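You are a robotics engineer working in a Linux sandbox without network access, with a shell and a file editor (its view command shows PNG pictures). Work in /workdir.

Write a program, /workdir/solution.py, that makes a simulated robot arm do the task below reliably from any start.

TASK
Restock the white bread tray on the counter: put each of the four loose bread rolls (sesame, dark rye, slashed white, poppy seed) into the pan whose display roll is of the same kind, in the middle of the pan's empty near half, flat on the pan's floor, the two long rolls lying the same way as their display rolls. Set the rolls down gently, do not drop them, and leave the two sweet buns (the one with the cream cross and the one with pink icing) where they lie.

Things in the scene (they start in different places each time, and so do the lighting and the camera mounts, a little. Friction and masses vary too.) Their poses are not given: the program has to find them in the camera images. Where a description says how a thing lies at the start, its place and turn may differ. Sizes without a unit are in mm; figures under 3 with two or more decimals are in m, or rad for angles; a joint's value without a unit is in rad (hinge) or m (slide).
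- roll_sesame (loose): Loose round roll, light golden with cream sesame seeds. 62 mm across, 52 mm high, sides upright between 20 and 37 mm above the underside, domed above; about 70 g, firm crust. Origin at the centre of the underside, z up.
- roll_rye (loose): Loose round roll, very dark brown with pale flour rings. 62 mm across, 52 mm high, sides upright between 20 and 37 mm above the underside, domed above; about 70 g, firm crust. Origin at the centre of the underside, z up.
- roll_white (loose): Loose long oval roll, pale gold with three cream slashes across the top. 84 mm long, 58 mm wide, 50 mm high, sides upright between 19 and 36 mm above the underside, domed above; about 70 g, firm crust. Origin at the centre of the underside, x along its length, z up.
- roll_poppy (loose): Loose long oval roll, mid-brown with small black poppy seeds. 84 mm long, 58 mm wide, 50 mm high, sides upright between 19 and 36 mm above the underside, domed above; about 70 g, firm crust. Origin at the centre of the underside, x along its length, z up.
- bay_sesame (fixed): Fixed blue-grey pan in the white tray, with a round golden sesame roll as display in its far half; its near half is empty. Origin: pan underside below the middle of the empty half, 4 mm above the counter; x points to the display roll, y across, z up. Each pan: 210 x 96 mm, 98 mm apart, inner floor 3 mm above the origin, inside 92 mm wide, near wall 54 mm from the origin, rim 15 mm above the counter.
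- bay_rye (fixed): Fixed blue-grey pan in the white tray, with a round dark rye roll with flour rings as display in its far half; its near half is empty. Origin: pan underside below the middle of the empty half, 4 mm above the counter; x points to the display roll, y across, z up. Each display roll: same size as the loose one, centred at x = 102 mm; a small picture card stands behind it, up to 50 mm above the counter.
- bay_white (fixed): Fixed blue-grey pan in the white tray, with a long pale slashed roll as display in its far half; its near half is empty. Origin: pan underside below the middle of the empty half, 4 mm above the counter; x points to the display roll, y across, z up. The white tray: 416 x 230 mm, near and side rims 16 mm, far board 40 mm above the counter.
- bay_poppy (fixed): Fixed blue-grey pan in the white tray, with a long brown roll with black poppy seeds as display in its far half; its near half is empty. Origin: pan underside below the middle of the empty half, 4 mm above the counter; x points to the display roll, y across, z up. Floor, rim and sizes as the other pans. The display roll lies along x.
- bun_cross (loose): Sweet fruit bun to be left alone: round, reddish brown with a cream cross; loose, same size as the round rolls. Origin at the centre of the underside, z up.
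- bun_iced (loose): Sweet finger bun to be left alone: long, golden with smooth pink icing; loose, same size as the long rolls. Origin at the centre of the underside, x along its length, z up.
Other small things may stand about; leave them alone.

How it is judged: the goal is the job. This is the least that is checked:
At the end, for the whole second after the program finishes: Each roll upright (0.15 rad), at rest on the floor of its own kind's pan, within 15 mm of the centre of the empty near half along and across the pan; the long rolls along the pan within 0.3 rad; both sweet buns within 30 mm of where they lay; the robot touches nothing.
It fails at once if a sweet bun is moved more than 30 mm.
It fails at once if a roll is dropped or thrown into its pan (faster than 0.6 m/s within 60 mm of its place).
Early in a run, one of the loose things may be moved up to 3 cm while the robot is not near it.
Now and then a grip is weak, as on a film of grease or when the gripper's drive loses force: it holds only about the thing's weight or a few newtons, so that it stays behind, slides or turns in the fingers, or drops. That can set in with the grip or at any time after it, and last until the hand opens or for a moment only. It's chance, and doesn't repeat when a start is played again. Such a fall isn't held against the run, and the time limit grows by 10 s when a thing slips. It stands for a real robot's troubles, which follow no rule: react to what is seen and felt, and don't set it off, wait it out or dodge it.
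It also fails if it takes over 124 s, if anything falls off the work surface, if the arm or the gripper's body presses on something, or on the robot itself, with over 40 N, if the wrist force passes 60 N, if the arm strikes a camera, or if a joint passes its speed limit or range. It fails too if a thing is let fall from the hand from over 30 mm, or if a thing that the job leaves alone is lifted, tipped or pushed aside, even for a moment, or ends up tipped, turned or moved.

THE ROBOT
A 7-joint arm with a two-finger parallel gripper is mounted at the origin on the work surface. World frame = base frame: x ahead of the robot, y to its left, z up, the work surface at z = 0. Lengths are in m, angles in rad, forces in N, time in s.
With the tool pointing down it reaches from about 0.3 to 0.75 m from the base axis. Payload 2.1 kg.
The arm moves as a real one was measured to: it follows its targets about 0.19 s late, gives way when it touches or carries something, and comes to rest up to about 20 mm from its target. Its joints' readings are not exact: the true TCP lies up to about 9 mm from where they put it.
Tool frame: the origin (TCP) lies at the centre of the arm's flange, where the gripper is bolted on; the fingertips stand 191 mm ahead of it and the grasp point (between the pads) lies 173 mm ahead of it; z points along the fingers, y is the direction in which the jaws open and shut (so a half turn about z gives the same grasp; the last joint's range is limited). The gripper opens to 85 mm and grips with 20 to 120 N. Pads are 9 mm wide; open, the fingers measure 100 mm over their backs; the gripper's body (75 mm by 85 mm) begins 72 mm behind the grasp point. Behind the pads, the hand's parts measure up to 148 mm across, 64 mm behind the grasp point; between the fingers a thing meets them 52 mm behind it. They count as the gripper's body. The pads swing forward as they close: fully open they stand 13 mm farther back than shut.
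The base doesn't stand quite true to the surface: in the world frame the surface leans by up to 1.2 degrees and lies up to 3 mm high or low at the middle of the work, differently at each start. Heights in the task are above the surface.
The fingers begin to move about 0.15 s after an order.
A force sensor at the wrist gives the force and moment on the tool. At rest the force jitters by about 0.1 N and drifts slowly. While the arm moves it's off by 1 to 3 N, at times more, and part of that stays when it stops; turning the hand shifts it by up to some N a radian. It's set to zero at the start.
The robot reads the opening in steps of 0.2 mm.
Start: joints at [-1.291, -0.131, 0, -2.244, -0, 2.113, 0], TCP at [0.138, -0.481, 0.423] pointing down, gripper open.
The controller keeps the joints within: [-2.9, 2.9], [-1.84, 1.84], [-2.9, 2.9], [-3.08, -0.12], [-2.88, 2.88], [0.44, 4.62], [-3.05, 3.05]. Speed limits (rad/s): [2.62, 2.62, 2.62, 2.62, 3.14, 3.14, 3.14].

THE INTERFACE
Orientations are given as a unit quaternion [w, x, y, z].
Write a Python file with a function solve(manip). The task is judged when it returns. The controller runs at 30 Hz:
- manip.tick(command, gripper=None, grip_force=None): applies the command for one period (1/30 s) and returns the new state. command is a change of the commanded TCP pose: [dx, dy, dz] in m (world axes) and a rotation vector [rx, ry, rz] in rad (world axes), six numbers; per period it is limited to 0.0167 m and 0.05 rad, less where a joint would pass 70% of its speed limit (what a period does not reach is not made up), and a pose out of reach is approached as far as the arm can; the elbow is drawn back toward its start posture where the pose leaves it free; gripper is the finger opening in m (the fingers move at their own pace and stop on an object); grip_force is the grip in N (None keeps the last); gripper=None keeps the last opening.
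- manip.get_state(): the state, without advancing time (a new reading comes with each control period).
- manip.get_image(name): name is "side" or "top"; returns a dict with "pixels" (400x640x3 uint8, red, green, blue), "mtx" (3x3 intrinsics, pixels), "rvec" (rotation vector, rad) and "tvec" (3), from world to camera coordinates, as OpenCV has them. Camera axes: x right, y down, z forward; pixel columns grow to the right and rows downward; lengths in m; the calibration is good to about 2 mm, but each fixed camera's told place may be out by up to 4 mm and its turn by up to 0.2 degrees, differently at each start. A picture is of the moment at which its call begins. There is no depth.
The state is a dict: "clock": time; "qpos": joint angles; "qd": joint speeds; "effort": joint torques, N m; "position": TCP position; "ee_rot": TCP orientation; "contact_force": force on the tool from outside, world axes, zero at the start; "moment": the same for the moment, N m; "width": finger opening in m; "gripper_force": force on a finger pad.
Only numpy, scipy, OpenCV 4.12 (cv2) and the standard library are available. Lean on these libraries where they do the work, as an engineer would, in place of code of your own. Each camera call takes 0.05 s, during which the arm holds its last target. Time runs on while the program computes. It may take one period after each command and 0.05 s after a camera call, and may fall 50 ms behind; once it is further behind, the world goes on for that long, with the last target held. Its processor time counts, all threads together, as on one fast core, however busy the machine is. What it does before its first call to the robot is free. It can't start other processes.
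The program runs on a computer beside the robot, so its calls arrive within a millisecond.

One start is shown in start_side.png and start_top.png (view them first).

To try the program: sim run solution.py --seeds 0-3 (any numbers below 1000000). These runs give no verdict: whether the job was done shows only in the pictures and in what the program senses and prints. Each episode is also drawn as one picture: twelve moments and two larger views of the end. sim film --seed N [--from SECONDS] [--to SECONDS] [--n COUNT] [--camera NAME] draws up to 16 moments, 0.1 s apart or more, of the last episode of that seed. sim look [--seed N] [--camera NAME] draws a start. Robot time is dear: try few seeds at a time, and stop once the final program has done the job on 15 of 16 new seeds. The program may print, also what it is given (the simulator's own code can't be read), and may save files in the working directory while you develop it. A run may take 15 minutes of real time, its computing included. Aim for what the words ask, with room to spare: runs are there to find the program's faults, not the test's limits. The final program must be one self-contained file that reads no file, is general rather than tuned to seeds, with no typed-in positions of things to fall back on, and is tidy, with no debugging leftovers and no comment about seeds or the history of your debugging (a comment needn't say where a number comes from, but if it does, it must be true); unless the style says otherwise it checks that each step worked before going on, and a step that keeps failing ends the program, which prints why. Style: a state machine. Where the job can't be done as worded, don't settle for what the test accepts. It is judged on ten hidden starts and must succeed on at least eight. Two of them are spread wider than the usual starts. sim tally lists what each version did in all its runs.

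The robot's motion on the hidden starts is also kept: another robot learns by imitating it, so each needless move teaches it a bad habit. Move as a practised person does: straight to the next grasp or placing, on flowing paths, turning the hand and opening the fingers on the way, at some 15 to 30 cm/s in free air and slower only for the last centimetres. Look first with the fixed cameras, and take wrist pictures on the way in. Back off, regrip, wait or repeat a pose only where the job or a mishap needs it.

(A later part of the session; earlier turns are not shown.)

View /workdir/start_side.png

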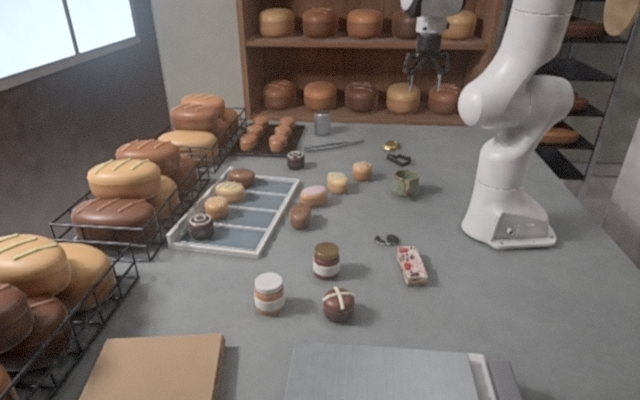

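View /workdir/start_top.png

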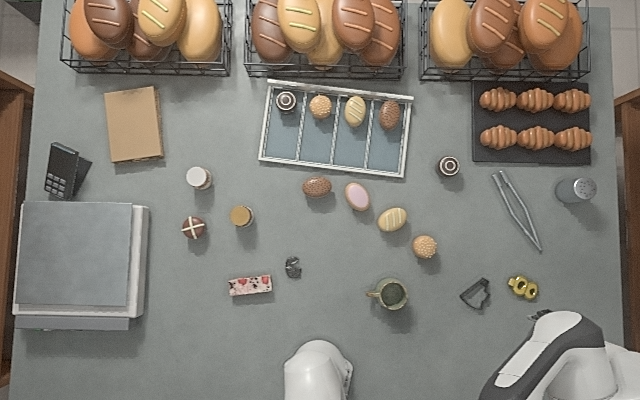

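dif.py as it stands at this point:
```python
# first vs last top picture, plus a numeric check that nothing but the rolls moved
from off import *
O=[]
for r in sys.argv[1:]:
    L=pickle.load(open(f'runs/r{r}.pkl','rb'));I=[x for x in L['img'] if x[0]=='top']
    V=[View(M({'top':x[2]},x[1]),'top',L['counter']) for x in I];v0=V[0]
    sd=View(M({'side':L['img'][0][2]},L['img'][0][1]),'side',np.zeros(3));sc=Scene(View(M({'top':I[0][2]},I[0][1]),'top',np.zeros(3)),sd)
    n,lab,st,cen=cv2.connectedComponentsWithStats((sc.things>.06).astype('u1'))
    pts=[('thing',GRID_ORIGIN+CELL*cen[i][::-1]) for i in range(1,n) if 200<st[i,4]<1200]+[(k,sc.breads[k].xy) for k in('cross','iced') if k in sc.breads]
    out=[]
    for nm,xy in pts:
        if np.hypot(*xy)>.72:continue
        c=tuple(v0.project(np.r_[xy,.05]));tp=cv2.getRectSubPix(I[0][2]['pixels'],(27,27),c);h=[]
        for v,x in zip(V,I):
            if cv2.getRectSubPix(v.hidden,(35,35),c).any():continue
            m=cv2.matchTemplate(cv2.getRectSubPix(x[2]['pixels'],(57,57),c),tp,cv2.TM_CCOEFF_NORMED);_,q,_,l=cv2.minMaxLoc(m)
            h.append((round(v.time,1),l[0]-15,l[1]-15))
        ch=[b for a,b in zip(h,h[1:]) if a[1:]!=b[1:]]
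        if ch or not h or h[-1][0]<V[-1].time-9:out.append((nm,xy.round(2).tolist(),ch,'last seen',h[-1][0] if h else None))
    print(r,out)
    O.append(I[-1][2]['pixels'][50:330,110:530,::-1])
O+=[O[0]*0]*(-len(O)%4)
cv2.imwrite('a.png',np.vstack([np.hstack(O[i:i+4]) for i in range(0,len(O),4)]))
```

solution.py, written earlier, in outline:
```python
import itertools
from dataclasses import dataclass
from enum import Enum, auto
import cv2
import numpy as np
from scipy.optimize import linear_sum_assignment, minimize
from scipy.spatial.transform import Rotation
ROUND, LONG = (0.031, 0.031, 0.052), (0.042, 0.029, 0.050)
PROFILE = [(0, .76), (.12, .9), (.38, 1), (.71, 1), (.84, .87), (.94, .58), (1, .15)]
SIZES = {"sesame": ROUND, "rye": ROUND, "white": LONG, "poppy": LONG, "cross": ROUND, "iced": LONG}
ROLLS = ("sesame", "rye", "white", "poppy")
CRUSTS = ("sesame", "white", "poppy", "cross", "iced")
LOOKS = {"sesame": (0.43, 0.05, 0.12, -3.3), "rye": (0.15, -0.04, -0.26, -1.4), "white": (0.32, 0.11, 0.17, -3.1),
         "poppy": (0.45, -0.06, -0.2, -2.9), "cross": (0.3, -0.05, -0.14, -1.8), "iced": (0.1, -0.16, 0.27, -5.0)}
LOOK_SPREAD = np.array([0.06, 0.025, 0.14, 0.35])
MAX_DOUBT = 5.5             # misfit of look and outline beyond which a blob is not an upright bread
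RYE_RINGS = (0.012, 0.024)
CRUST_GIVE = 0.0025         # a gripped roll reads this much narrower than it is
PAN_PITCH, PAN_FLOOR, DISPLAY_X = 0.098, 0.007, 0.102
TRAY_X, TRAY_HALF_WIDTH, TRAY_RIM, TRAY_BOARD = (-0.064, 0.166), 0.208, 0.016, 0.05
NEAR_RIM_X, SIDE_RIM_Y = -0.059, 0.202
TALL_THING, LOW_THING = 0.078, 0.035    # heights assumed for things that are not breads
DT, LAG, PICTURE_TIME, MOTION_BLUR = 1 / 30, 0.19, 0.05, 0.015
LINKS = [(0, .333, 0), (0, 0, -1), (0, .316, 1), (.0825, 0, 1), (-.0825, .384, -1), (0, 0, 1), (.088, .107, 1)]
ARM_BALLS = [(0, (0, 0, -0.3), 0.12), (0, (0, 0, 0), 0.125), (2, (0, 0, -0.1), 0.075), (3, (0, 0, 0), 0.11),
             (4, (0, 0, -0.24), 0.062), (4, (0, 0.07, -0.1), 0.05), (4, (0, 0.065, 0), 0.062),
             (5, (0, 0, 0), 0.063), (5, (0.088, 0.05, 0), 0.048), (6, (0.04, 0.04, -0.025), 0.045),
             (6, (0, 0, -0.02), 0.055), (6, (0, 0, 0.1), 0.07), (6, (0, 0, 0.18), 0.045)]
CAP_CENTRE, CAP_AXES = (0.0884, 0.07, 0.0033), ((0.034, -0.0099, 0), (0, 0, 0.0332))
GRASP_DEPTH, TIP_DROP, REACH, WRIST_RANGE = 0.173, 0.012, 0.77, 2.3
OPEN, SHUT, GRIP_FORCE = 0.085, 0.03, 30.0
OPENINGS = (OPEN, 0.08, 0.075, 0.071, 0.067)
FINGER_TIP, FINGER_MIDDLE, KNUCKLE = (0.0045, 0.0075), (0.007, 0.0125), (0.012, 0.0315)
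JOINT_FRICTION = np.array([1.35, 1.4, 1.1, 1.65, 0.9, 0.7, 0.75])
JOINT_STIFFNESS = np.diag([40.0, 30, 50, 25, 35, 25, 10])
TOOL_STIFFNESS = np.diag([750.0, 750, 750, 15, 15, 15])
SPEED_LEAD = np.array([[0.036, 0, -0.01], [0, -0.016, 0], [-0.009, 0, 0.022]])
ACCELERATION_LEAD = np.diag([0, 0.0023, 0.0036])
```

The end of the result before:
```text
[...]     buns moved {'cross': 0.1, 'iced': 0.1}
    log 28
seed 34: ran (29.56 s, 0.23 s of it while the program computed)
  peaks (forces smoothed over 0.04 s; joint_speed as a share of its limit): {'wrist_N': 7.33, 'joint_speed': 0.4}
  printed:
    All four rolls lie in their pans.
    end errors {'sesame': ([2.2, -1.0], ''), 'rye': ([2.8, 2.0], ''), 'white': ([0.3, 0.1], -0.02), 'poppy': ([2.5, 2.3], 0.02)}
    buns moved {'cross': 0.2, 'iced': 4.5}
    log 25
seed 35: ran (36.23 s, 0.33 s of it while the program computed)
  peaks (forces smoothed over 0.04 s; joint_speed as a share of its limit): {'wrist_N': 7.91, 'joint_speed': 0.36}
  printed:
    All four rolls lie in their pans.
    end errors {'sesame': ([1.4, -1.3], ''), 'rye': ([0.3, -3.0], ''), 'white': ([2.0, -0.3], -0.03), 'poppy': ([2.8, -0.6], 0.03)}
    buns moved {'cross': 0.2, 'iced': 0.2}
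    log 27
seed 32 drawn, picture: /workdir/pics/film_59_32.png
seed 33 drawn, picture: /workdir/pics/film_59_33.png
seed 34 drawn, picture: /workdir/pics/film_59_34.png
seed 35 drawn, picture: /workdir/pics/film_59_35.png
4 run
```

```bash
cd /workdir && python3 - <<'E'
import pickle,numpy as np
for n in (27,25,28):
    L=pickle.load(open(f'runs/r{n}.pkl','rb'))
    print(n)
    for t,s,k,b in L['ev']:
        if s in('approach','inspect','recover','regrip','grip'):
            print(' ',round(t,2),s,k,{kk:(np.round(v[0]*1e3).astype(int).tolist(),round(v[1],2)) for kk,v in b.items() if kk in (k,'iced')})
L=pickle.load(open('runs/r28.pkl','rb'))
q=np.array([np.abs(x[1]['qd'])/[2.62,2.62,2.62,2.62,3.14,3.14,3.14] for x in L['tick']]);i=np.unravel_index(q.argmax(),q.shape);print(i,L['tick'][i[0]][0],L['tick'][i[0]][1]['clock'],q.max())
E
OMP_NUM_THREADS=1 python3 dif.py 25 26 27 28
```

View /workdir/pics/film_59_35.png

```text
27
  0.42 approach white {'white': ([346, -299], np.float64(-2.92)), 'iced': ([550, -361], np.float64(2.21))}
  2.76 grip white {'white': ([346, -299], np.float64(-2.93)), 'iced': ([550, -361], np.float64(2.2))}
  6.24 approach rye {'rye': ([364, 270], 0.0), 'iced': ([550, -359], np.float64(2.29))}
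  9.88 grip rye {'rye': ([364, 270], 0.0), 'iced': ([550, -361], np.float64(2.2))}
  13.36 approach sesame {'iced': ([550, -361], np.float64(2.2)), 'sesame': ([450, 305], np.float64(1.05))}
  15.93 grip sesame {'iced': ([550, -361], np.float64(2.19)), 'sesame': ([450, 305], np.float64(1.05))}
  19.76 approach poppy {'poppy': ([409, 187], np.float64(3.07)), 'iced': ([550, -361], np.float64(2.19))}
  22.36 grip poppy {'poppy': ([409, 187], np.float64(3.07)), 'iced': ([550, -361], np.float64(2.19))}
  26.19 inspect poppy {'poppy': ([561, -101], np.float64(0.11)), 'iced': ([550, -361], np.float64(2.2))}
  28.07 approach white {'white': ([577, -198], np.float64(3.01)), 'iced': ([550, -361], np.float64(2.19))}
  29.96 grip white {'white': ([577, -198], np.float64(3.01)), 'iced': ([550, -361], np.float64(2.19))}
  32.88 inspect white {'white': ([572, -198], np.float64(0.11)), 'iced': ([550, -361], np.float64(2.2))}
25
  0.33 approach poppy {'iced': ([393, -214], np.float64(3.39)), 'poppy': ([447, -14], np.float64(2.44))}
  3.83 grip poppy {'iced': ([394, -212], np.float64(3.29)), 'poppy': ([447, -14], np.float64(2.44))}
  7.21 approach sesame {'sesame': ([436, 171], np.float64(1.38)), 'iced': ([390, -218], np.float64(-2.75))}
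  9.81 grip sesame {'sesame': ([436, 171], np.float64(1.46)), 'iced': ([394, -211], np.float64(3.25))}
  12.89 approach white {'iced': ([394, -212], np.float64(3.3)), 'white': ([446, 317], np.float64(2.59))}
  15.62 grip white {'iced': ([394, -212], np.float64(3.29)), 'white': ([446, 317], np.float64(2.58))}
  19.14 approach rye {'rye': ([344, 275], 0.0), 'iced': ([393, -213], np.float64(3.37))}
  21.84 grip rye {'rye': ([344, 275], 0.0), 'iced': ([390, -218], np.float64(-2.73))}
  26.18 inspect rye {'rye': ([609, -96], np.float64(0.04)), 'iced': ([390, -218], np.float64(-2.73))}
28
  0.53 approach white {'iced': ([447, -106], np.float64(-2.85)), 'white': ([331, 322], np.float64(2.55))}
  5.85 grip white {'iced': ([447, -106], np.float64(-2.84)), 'white': ([331, 322], np.float64(2.55))}
  9.6 approach rye {'iced': ([447, -106], np.float64(-2.84)), 'rye': ([490, 364], 0.0)}
  12.1 grip rye {'iced': ([447, -106], np.float64(-2.84)), 'rye': ([490, 364], 0.0)}
  15.68 approach poppy {'iced': ([447, -106], np.float64(-2.84)), 'poppy': ([446, 128], np.float64(1.34))}
  18.53 grip poppy {'iced': ([447, -106], np.float64(-2.84)), 'poppy': ([446, 128], np.float64(1.34))}
  22.38 approach sesame {'iced': ([447, -106], np.float64(-2.84)), 'sesame': ([492, 8], np.float64(1.35))}
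  24.5 grip sesame {'iced': ([447, -106], np.float64(-2.84)), 'sesame': ([492, 8], np.float64(1.35))}
  27.62 inspect sesame {'iced': ([447, -106], np.float64(-2.84)), 'sesame': ([607, -88], np.float64(-0.06))}
(np.int64(89), np.int64(4)) approach 4.1333 0.6458890243036755
25 []
26 [('thing', [0.22, 0.19], [], 'last seen', 17.3), ('iced', [0.42, 0.25], [], 'last seen', 17.3)]
27 [('thing', [0.42, -0.12], [], 'last seen', 23.4)]
28 [('iced', [0.45, -0.11], [], 'last seen', 19.6)]
```

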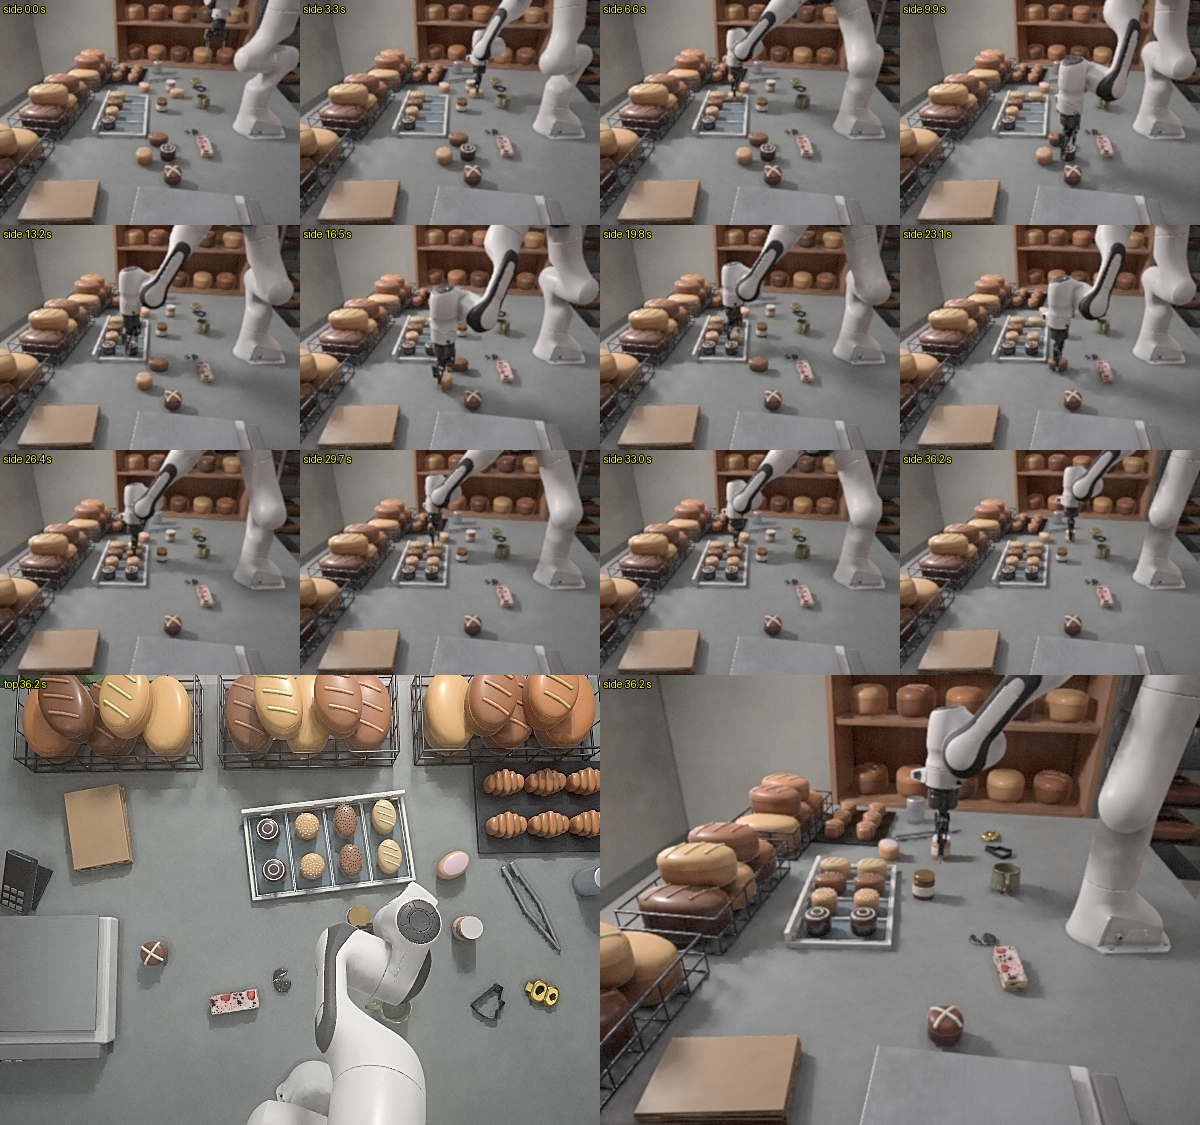

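```bash
cd /workdir && cat show.py; python3 show.py 28 0.5 6.2 4; python3 show.py 27 2.0 6.6 4
```

```bash
cd /workdir && python3 - <<'E'
import pickle,numpy as np,cv2
L=pickle.load(open('runs/r27.pkl','rb'))
print(L['tray'])
tiles=[]
import solution as S
def crop(im,xy,z=0.03):
    rot=cv2.Rodrigues(np.asarray(im['rvec'],float))[0];p=im['mtx']@(rot@np.r_[xy,z]+np.ravel(im['tvec']));u,v=(p[:2]/p[2]).astype(int)
    return cv2.resize(im['pixels'][v-40:v+40,u-40:u+40,::-1],None,fx=5,fy=5,interpolation=cv2.INTER_CUBIC)
tops=[(st['clock'],im) for n,st,im in L['img'] if n=='top']
g=lambda t:min(tops,key=lambda x:abs(x[0]-t))[1]
tiles=[crop(g(0),(.346,-.299)),crop(g(10),(.577,-.198)),crop(g(37),(.577,-.198))]
cv2.imwrite('a.png',np.hstack(tiles))
for t,s,k,b in L['ev']:
    if b: print(round(t,1),s,np.round(b['white'][0],4),round(S.half_turn(b['white'][1]),2),round(b['white'][3],1))
E
```

View /workdir/a.png

```text
import pickle,sys,numpy as np
np.set_printoptions(precision=1,suppress=True,linewidth=200,formatter={'float':'{:6.1f}'.format})
L=pickle.load(open(f'runs/r{sys.argv[1]}.pkl','rb'));a,b,k=float(sys.argv[2]),float(sys.argv[3]),int(sys.argv[4])
print([(round(e[0],1),e[1]) for e in L['ev']]);print(L['err']*1e3,L['counter']*1e3)
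for n,s,c,g,p,m,pl in [x for x in L['tick'] if a<=x[1]['clock']<=b][::k]:
    print('%5.2f %-8s'%(s['clock'],n),p*1e3,'%5.2f'%pl[3],m[:3]*1e3,s['contact_force'],'%.1f %.1f'%(s['width']*1e3,s['gripper_force']))
[(0.0, 'survey'), (0.5, 'choose'), (0.5, 'approach'), (4.9, 'descend'), (5.8, 'grip'), (6.3, 'carry'), (8.1, 'set_down'), (9.4, 'release'), (9.6, 'choose'), (9.6, 'approach'), (11.2, 'descend'), (12.1, 'grip'), (12.5, 'carry'), (14.4, 'set_down'), (15.5, 'release'), (15.7, 'choose'), (15.7, 'approach'), (17.6, 'descend'), (18.5, 'grip'), (18.9, 'carry'), (20.7, 'set_down'), (22.2, 'release'), (22.4, 'choose'), (22.4, 'approach'), (23.6, 'descend'), (24.5, 'grip'), (24.9, 'carry'), (26.3, 'set_down'), (27.4, 'release'), (27.6, 'choose'), (27.6, 'inspect')]
[   0.5    2.1    2.5   -2.3   -1.0   -0.5    0.0   -0.4    0.7    0.5    0.3    0.8    0.0] [ -12.4    3.4    5.6]
 0.57 approach [ 137.9 -480.0  245.7] -1.29 [   0.0    0.0    0.0] [  -0.1   -0.1   -0.0] 85.5 0.0
 0.75 approach [ 137.8 -479.6  245.2] -1.29 [   0.1   -0.3    0.4] [  -0.1    0.0    0.4] 85.0 0.0
 0.88 approach [ 138.1 -477.8  243.0] -1.27 [   0.1   -0.8    2.6] [  -0.0   -0.6   -0.2] 85.0 0.0
 1.07 approach [ 141.5 -462.7  242.6] -1.23 [   0.6    0.3    3.0] [  -0.4   -1.1   -0.9] 85.0 0.0
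 1.20 approach [ 148.9 -439.7  244.6] -1.21 [  -0.6    3.1    1.0] [  -0.8   -0.7   -0.3] 85.0 0.0
 1.38 approach [ 163.0 -393.1  246.1] -1.16 [  -3.7    2.0   -0.4] [   0.7   -0.0    1.0] 85.0 0.0
 1.52 approach [ 168.8 -354.9  246.9] -1.14 [  -1.4   -2.5   -1.2] [  -0.5    0.4   -0.3] 85.0 0.0
 1.70 approach [ 179.6 -309.8  247.7] -1.10 [  -0.9   -1.2   -2.1] [   0.9    0.7    0.1] 85.0 0.0
 1.83 approach [ 187.2 -275.3  246.5] -1.07 [  -0.5   -2.0   -0.9] [  -0.4   -1.6   -0.4] 85.0 0.0
 2.02 approach [ 198.3 -229.3  246.9] -1.03 [  -0.4   -1.7   -1.2] [  -1.4   -0.7   -0.2] 85.0 0.0
 2.15 approach [ 205.9 -196.3  246.7] -1.00 [   0.1   -1.0   -1.0] [  -0.5   -1.4   -0.4] 85.0 0.0
 2.33 approach [ 217.5 -150.0  245.5] -0.96 [  -0.3   -1.0    0.1] [  -0.2   -0.9    0.4] 85.0 0.0
 2.47 approach [ 225.5 -117.7  245.4] -0.93 [  -0.1    0.5    0.2] [   0.6   -2.7   -0.1] 85.0 0.0
 2.65 approach [ 237.7  -71.4  244.9] -0.89 [  -1.2    0.5    0.8] [  -0.1    0.3    2.2] 85.0 0.0
 2.78 approach [ 245.0  -39.4  243.7] -0.86 [  -0.4    2.2    2.0] [   0.2   -2.0   -0.4] 85.0 0.0
 2.97 approach [ 256.7    6.3  246.0] -0.82 [  -0.9    2.9   -0.3] [  -0.0    0.8    1.1] 85.0 0.0
 3.10 approach [ 264.2   40.8  246.4] -0.79 [  -0.3    2.1   -0.7] [  -1.1   -1.2    0.4] 85.0 0.0
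 3.28 approach [ 277.5   86.8  240.9] -0.75 [  -2.3    2.4    2.8] [   0.0   -0.7    0.0] 85.0 0.0
 3.42 approach [ 287.0  121.4  231.6] -0.72 [  -3.8    1.5    2.4] [  -0.5   -1.2    2.7] 85.0 0.0
 3.60 approach [ 296.8  168.2  204.9] -0.68 [  -2.3    1.1    0.7] [  -1.5   -0.0    1.5] 85.0 0.0
 3.73 approach [ 305.1  199.1  179.7] -0.65 [  -2.6    3.9   -0.5] [   0.4   -1.7    0.9] 85.0 0.0
 3.92 approach [ 311.1  246.3  138.6] -0.61 [   2.6    2.9    4.0] [  -0.7    0.3   -1.7] 85.0 0.0
 4.05 approach [ 317.5  267.5  115.2] -0.60 [   4.0   14.3    1.6] [   2.0   -0.6   -0.3] 85.0 0.0
 4.23 approach [ 324.6  295.5   96.3] -0.59 [   4.4   17.2   -4.0] [  -1.3   -0.1   -1.2] 85.0 0.0
 4.37 approach [ 324.5  317.4   93.0] -0.59 [   6.5    3.6   -7.2] [  -0.5   -0.2    0.5] 85.0 0.0
 4.55 approach [ 328.3  312.3   87.6] -0.59 [   3.0    9.6   -2.6] [   0.4   -2.9   -0.1] 85.0 0.0
 4.68 approach [ 326.5  318.6   88.3] -0.59 [   4.7    3.4   -3.3] [  -0.9   -0.2    0.2] 85.0 0.0
 4.82 approach [ 324.3  324.5   88.2] -0.59 [   6.9   -2.5   -3.2] [  -0.9    0.1   -0.1] 85.0 0.0
 4.95 descend  [ 327.7  321.3   86.5] -0.59 [   3.6    0.7   -1.5] [  -0.2   -0.8   -0.1] 85.0 0.0
 5.08 descend  [ 330.1  321.0   86.0] -0.59 [   1.2    1.0   -1.0] [   0.2   -0.4    0.2] 85.0 0.0
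 5.22 descend  [ 332.6  324.1   84.6] -0.59 [  -1.3   -2.1    0.0] [  -0.5   -0.2   -0.1] 85.0 0.0
 5.35 descend  [ 332.4  324.9   79.7] -0.59 [  -1.1   -2.9   -0.7] [  -1.0   -0.3   -0.3] 85.0 0.0
 5.48 descend  [ 334.9  322.5   70.8] -0.59 [  -3.6   -0.5   -3.2] [  -0.0   -1.4    0.5] 85.0 0.0
 5.62 descend  [ 333.2  322.2   56.5] -0.59 [  -1.9   -0.2   -0.9] [  -0.5   -0.7   -0.1] 85.0 0.0
 5.75 descend  [ 330.2  322.6   42.7] -0.59 [   1.1   -0.7    0.9] [  -0.8   -0.2   -0.1] 85.0 0.0
 5.88 grip     [ 331.8  322.6   33.6] -0.59 [  -0.5   -0.6   -1.0] [  -0.2   -0.9    0.1] 85.0 0.0
 6.07 grip     [ 329.0  321.8   26.8] -0.59 [   2.3    0.2    1.2] [  -0.9   -0.7   -0.3] 76.6 0.0
 6.20 grip     [ 328.4  321.9   26.0] -0.59 [   2.9    0.0    2.0] [  -0.4   -0.4   -0.3] 56.6 0.2
[(0.0, 'survey'), (0.4, 'choose'), (0.4, 'approach'), (1.8, 'descend'), (2.8, 'grip'), (3.1, 'carry'), (4.7, 'set_down'), (6.0, 'release'), (6.2, 'choose'), (6.2, 'approach'), (8.9, 'descend'), (9.9, 'grip'), (10.3, 'carry'), (12.1, 'set_down'), (13.1, 'release'), (13.4, 'choose'), (13.4, 'approach'), (15.0, 'descend'), (15.9, 'grip'), (16.3, 'carry'), (18.4, 'set_down'), (19.5, 'release'), (19.8, 'choose'), (19.8, 'approach'), (21.4, 'descend'), (22.4, 'grip'), (22.8, 'carry'), (24.8, 'set_down'), (26.0, 'release'), (26.2, 'choose'), (26.2, 'inspect'), (28.1, 'choose'), (28.1, 'approach'), (29.1, 'descend'), (30.0, 'grip'), (30.4, 'carry'), (31.3, 'set_down'), (32.7, 'release'), (32.9, 'choose'), (32.9, 'inspect')]
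[   1.8    0.5    2.5   -1.3   -0.8    0.1    0.0   -0.6   -0.2    0.2    0.2    0.7    0.8] [  -8.2   11.6    4.0]
 2.01 descend  [ 336.2 -302.6   96.6] -0.08 [   2.1   -3.3   -1.0] [   2.1    1.9   -0.7] 85.0 0.0
 2.19 descend  [ 343.7 -296.3   81.5] -0.08 [   1.8   -3.3    2.5] [   1.8    1.5    1.0] 85.0 0.0
 2.33 descend  [ 343.2 -297.8   74.2] -0.08 [   2.4   -1.7    0.8] [   1.7    0.5    0.4] 85.0 0.0
 2.46 descend  [ 343.2 -299.9   65.9] -0.08 [   2.4    0.5   -2.8] [   1.2    1.7    1.4] 85.0 0.0
 2.59 descend  [ 343.6 -299.2   52.5] -0.08 [   2.0   -0.3   -1.4] [   1.4    2.0    0.1] 85.0 0.0
 2.73 descend  [ 343.6 -297.6   39.6] -0.08 [   2.0   -1.9   -0.5] [   1.1    1.6   -0.1] 85.0 0.0
 2.91 grip     [ 345.0 -298.5   29.9] -0.08 [   0.6   -1.0   -1.3] [   1.7    1.5   -0.6] 85.0 0.0
 3.04 grip     [ 344.2 -297.1   27.9] -0.08 [   1.4   -2.4    0.1] [   1.5    1.2   -0.2] 66.6 0.0
 3.17 carry    [ 346.0 -298.7   29.6] -0.08 [  -0.4   -0.7   -1.6] [   2.0    0.6   -0.5] 57.1 32.0
 3.31 carry    [ 346.0 -299.1   29.5] -0.08 [  -0.4   -0.4   -1.5] [   1.6    0.9   -1.2] 54.4 38.7
 3.44 carry    [ 346.2 -299.1   29.7] -0.08 [  -0.6   -0.4   -1.4] [   1.3    1.1   -1.3] 54.4 38.7
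 3.58 carry    [ 347.1 -299.6   32.9] -0.08 [  -1.5    0.1    1.1] [   1.0    0.6   -1.9] 54.4 38.7
 3.71 carry    [ 346.7 -299.8   44.4] -0.08 [  -1.1    0.3    4.5] [   0.9    1.2   -1.9] 54.4 38.7
 3.84 carry    [ 352.4 -299.0   64.1] -0.08 [  -3.4    1.0    4.1] [   1.7    1.2   -1.1] 54.4 38.7
 4.03 carry    [ 373.5 -292.6   85.3] -0.07 [  -3.5    4.0    0.4] [   2.0    1.2   -0.3] 54.4 38.7
 4.16 carry    [ 396.1 -279.9   90.1] -0.06 [   1.5    3.6   -1.9] [  -0.7    1.5   -1.0] 54.4 38.7
 4.29 carry    [ 429.0 -263.3   91.7] -0.06 [   0.1    1.2   -3.5] [  -0.4    2.0   -0.8] 54.4 38.7
 4.42 carry    [ 461.9 -246.7   89.6] -0.05 [  -1.2   -1.3   -1.4] [   1.5   -0.3   -0.9] 54.4 38.7
 4.56 carry    [ 491.8 -233.4   87.8] -0.05 [   0.6   -0.4    0.4] [   1.5    1.6   -1.4] 54.4 38.7
 4.69 carry    [ 523.0 -220.2   88.3] -0.04 [   0.7    0.4   -0.1] [   0.5    1.0   -1.1] 54.4 38.7
 4.83 set_down [ 549.6 -206.0   87.9] -0.04 [   0.7   -1.8    0.3] [   1.2    2.1   -0.8] 54.4 38.7
 4.96 set_down [ 566.4 -196.7   86.0] -0.04 [  -0.3   -4.1    2.2] [   2.5    1.9   -0.3] 54.4 38.7
 5.09 set_down [ 571.9 -196.6   82.4] -0.04 [  -0.5   -1.8    3.7] [   1.8    1.3   -0.6] 54.4 38.7
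 5.22 set_down [ 570.7 -200.1   76.3] -0.04 [   1.0    1.8    0.5] [   1.1    1.0    0.3] 54.4 38.7
 5.36 set_down [ 571.1 -200.3   66.1] -0.04 [   0.6    2.0   -1.3] [   0.9    1.3   -1.1] 54.4 38.7
 5.49 set_down [ 570.7 -198.6   53.4] -0.04 [   1.0    0.3    0.1] [   1.6    0.8   -1.2] 54.4 38.7
 5.62 set_down [ 570.1 -198.4   45.2] -0.04 [   1.6    0.1    2.0] [   1.1    0.8   -0.9] 54.4 38.7
 5.76 set_down [ 570.0 -198.9   41.9] -0.04 [   1.7    0.7    1.2] [   1.3    1.1   -0.6] 54.4 38.7
 5.89 set_down [ 570.5 -198.8   40.0] -0.04 [   1.2    0.5   -0.9] [   1.6    0.6   -0.8] 54.4 38.7
 6.03 set_down [ 571.3 -198.9   38.3] -0.04 [   0.4    0.7   -3.2] [   0.6    2.0    3.7] 54.4 39.0
 6.21 release  [ 571.6 -198.2   38.2] -0.04 [   0.1   -0.0   -8.6] [   2.0    1.3   -0.2] 57.8 0.0
 6.34 approach [ 570.8 -196.8   36.7] -0.04 [   0.9   -1.5   -0.8] [   1.2    1.6    0.2] 75.7 0.0
 6.47 approach [ 570.4 -197.8   36.6] -0.04 [   1.3   -0.5    1.7] [   1.1    1.3    0.6] 76.1 0.0
```

```text
(array([ 0.55568777, -0.05216194]), np.float64(0.10913156455616396), {'sesame': array([ 0.55035094, -0.00345344]), 'rye': array([0.53967726, 0.09396357]), 'white': array([ 0.57169829, -0.19828744]), 'poppy': array([ 0.56102461, -0.10087044])})
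0.4 choose [ 0.3456 -0.2995] 0.22 0.7
0.4 approach [ 0.3456 -0.2995] 0.22 0.7
1.8 descend [ 0.3457 -0.2994] 0.21 0.6
2.8 grip [ 0.3457 -0.2994] 0.21 0.6
3.1 carry [ 0.3457 -0.2994] 0.21 0.6
4.7 set_down [ 0.3457 -0.2994] 0.21 0.6
6.0 release [ 0.3457 -0.2994] 0.21 0.6
6.2 choose [ 0.5717 -0.1983] 0.11 0.0
6.2 approach [ 0.5717 -0.1983] 0.11 0.0
8.9 descend [ 0.5769 -0.1979] -0.12 0.9
9.9 grip [ 0.5769 -0.198 ] -0.12 0.8
10.3 carry [ 0.5769 -0.1979] -0.12 0.8
12.1 set_down [ 0.5769 -0.1979] -0.12 0.8
13.1 release [ 0.5769 -0.1979] -0.12 0.8
13.4 choose [ 0.577 -0.198] -0.12 0.7
13.4 approach [ 0.577 -0.198] -0.12 0.7
15.0 descend [ 0.5769 -0.1979] -0.13 0.7
15.9 grip [ 0.5769 -0.1979] -0.13 0.7
16.3 carry [ 0.5769 -0.198 ] -0.12 0.7
18.4 set_down [ 0.5771 -0.1981] -0.11 0.8
19.5 release [ 0.5771 -0.1981] -0.11 0.8
19.8 choose [ 0.5771 -0.1981] -0.11 0.6
19.8 approach [ 0.5771 -0.1981] -0.11 0.6
21.4 descend [ 0.5771 -0.1981] -0.11 0.7
22.4 grip [ 0.5771 -0.1981] -0.11 0.7
22.8 carry [ 0.577 -0.198] -0.12 0.9
24.8 set_down [ 0.5773 -0.1981] -0.11 0.5
26.0 release [ 0.5773 -0.1981] -0.11 0.5
26.2 choose [ 0.5773 -0.1981] -0.11 0.5
26.2 inspect [ 0.5773 -0.1981] -0.11 0.5
28.1 choose [ 0.577  -0.1978] -0.13 0.7
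28.1 approach [ 0.577  -0.1978] -0.13 0.7
29.1 descend [ 0.5769 -0.1979] -0.13 0.7
30.0 grip [ 0.5769 -0.1979] -0.13 0.7
30.4 carry [ 0.5769 -0.1979] -0.13 0.7
31.3 set_down [ 0.5769 -0.1979] -0.13 0.7
32.7 release [ 0.5769 -0.1979] -0.13 0.7
32.9 choose [ 0.5717 -0.1983] 0.11 0.0
32.9 inspect [ 0.5717 -0.1983] 0.11 0.0
```

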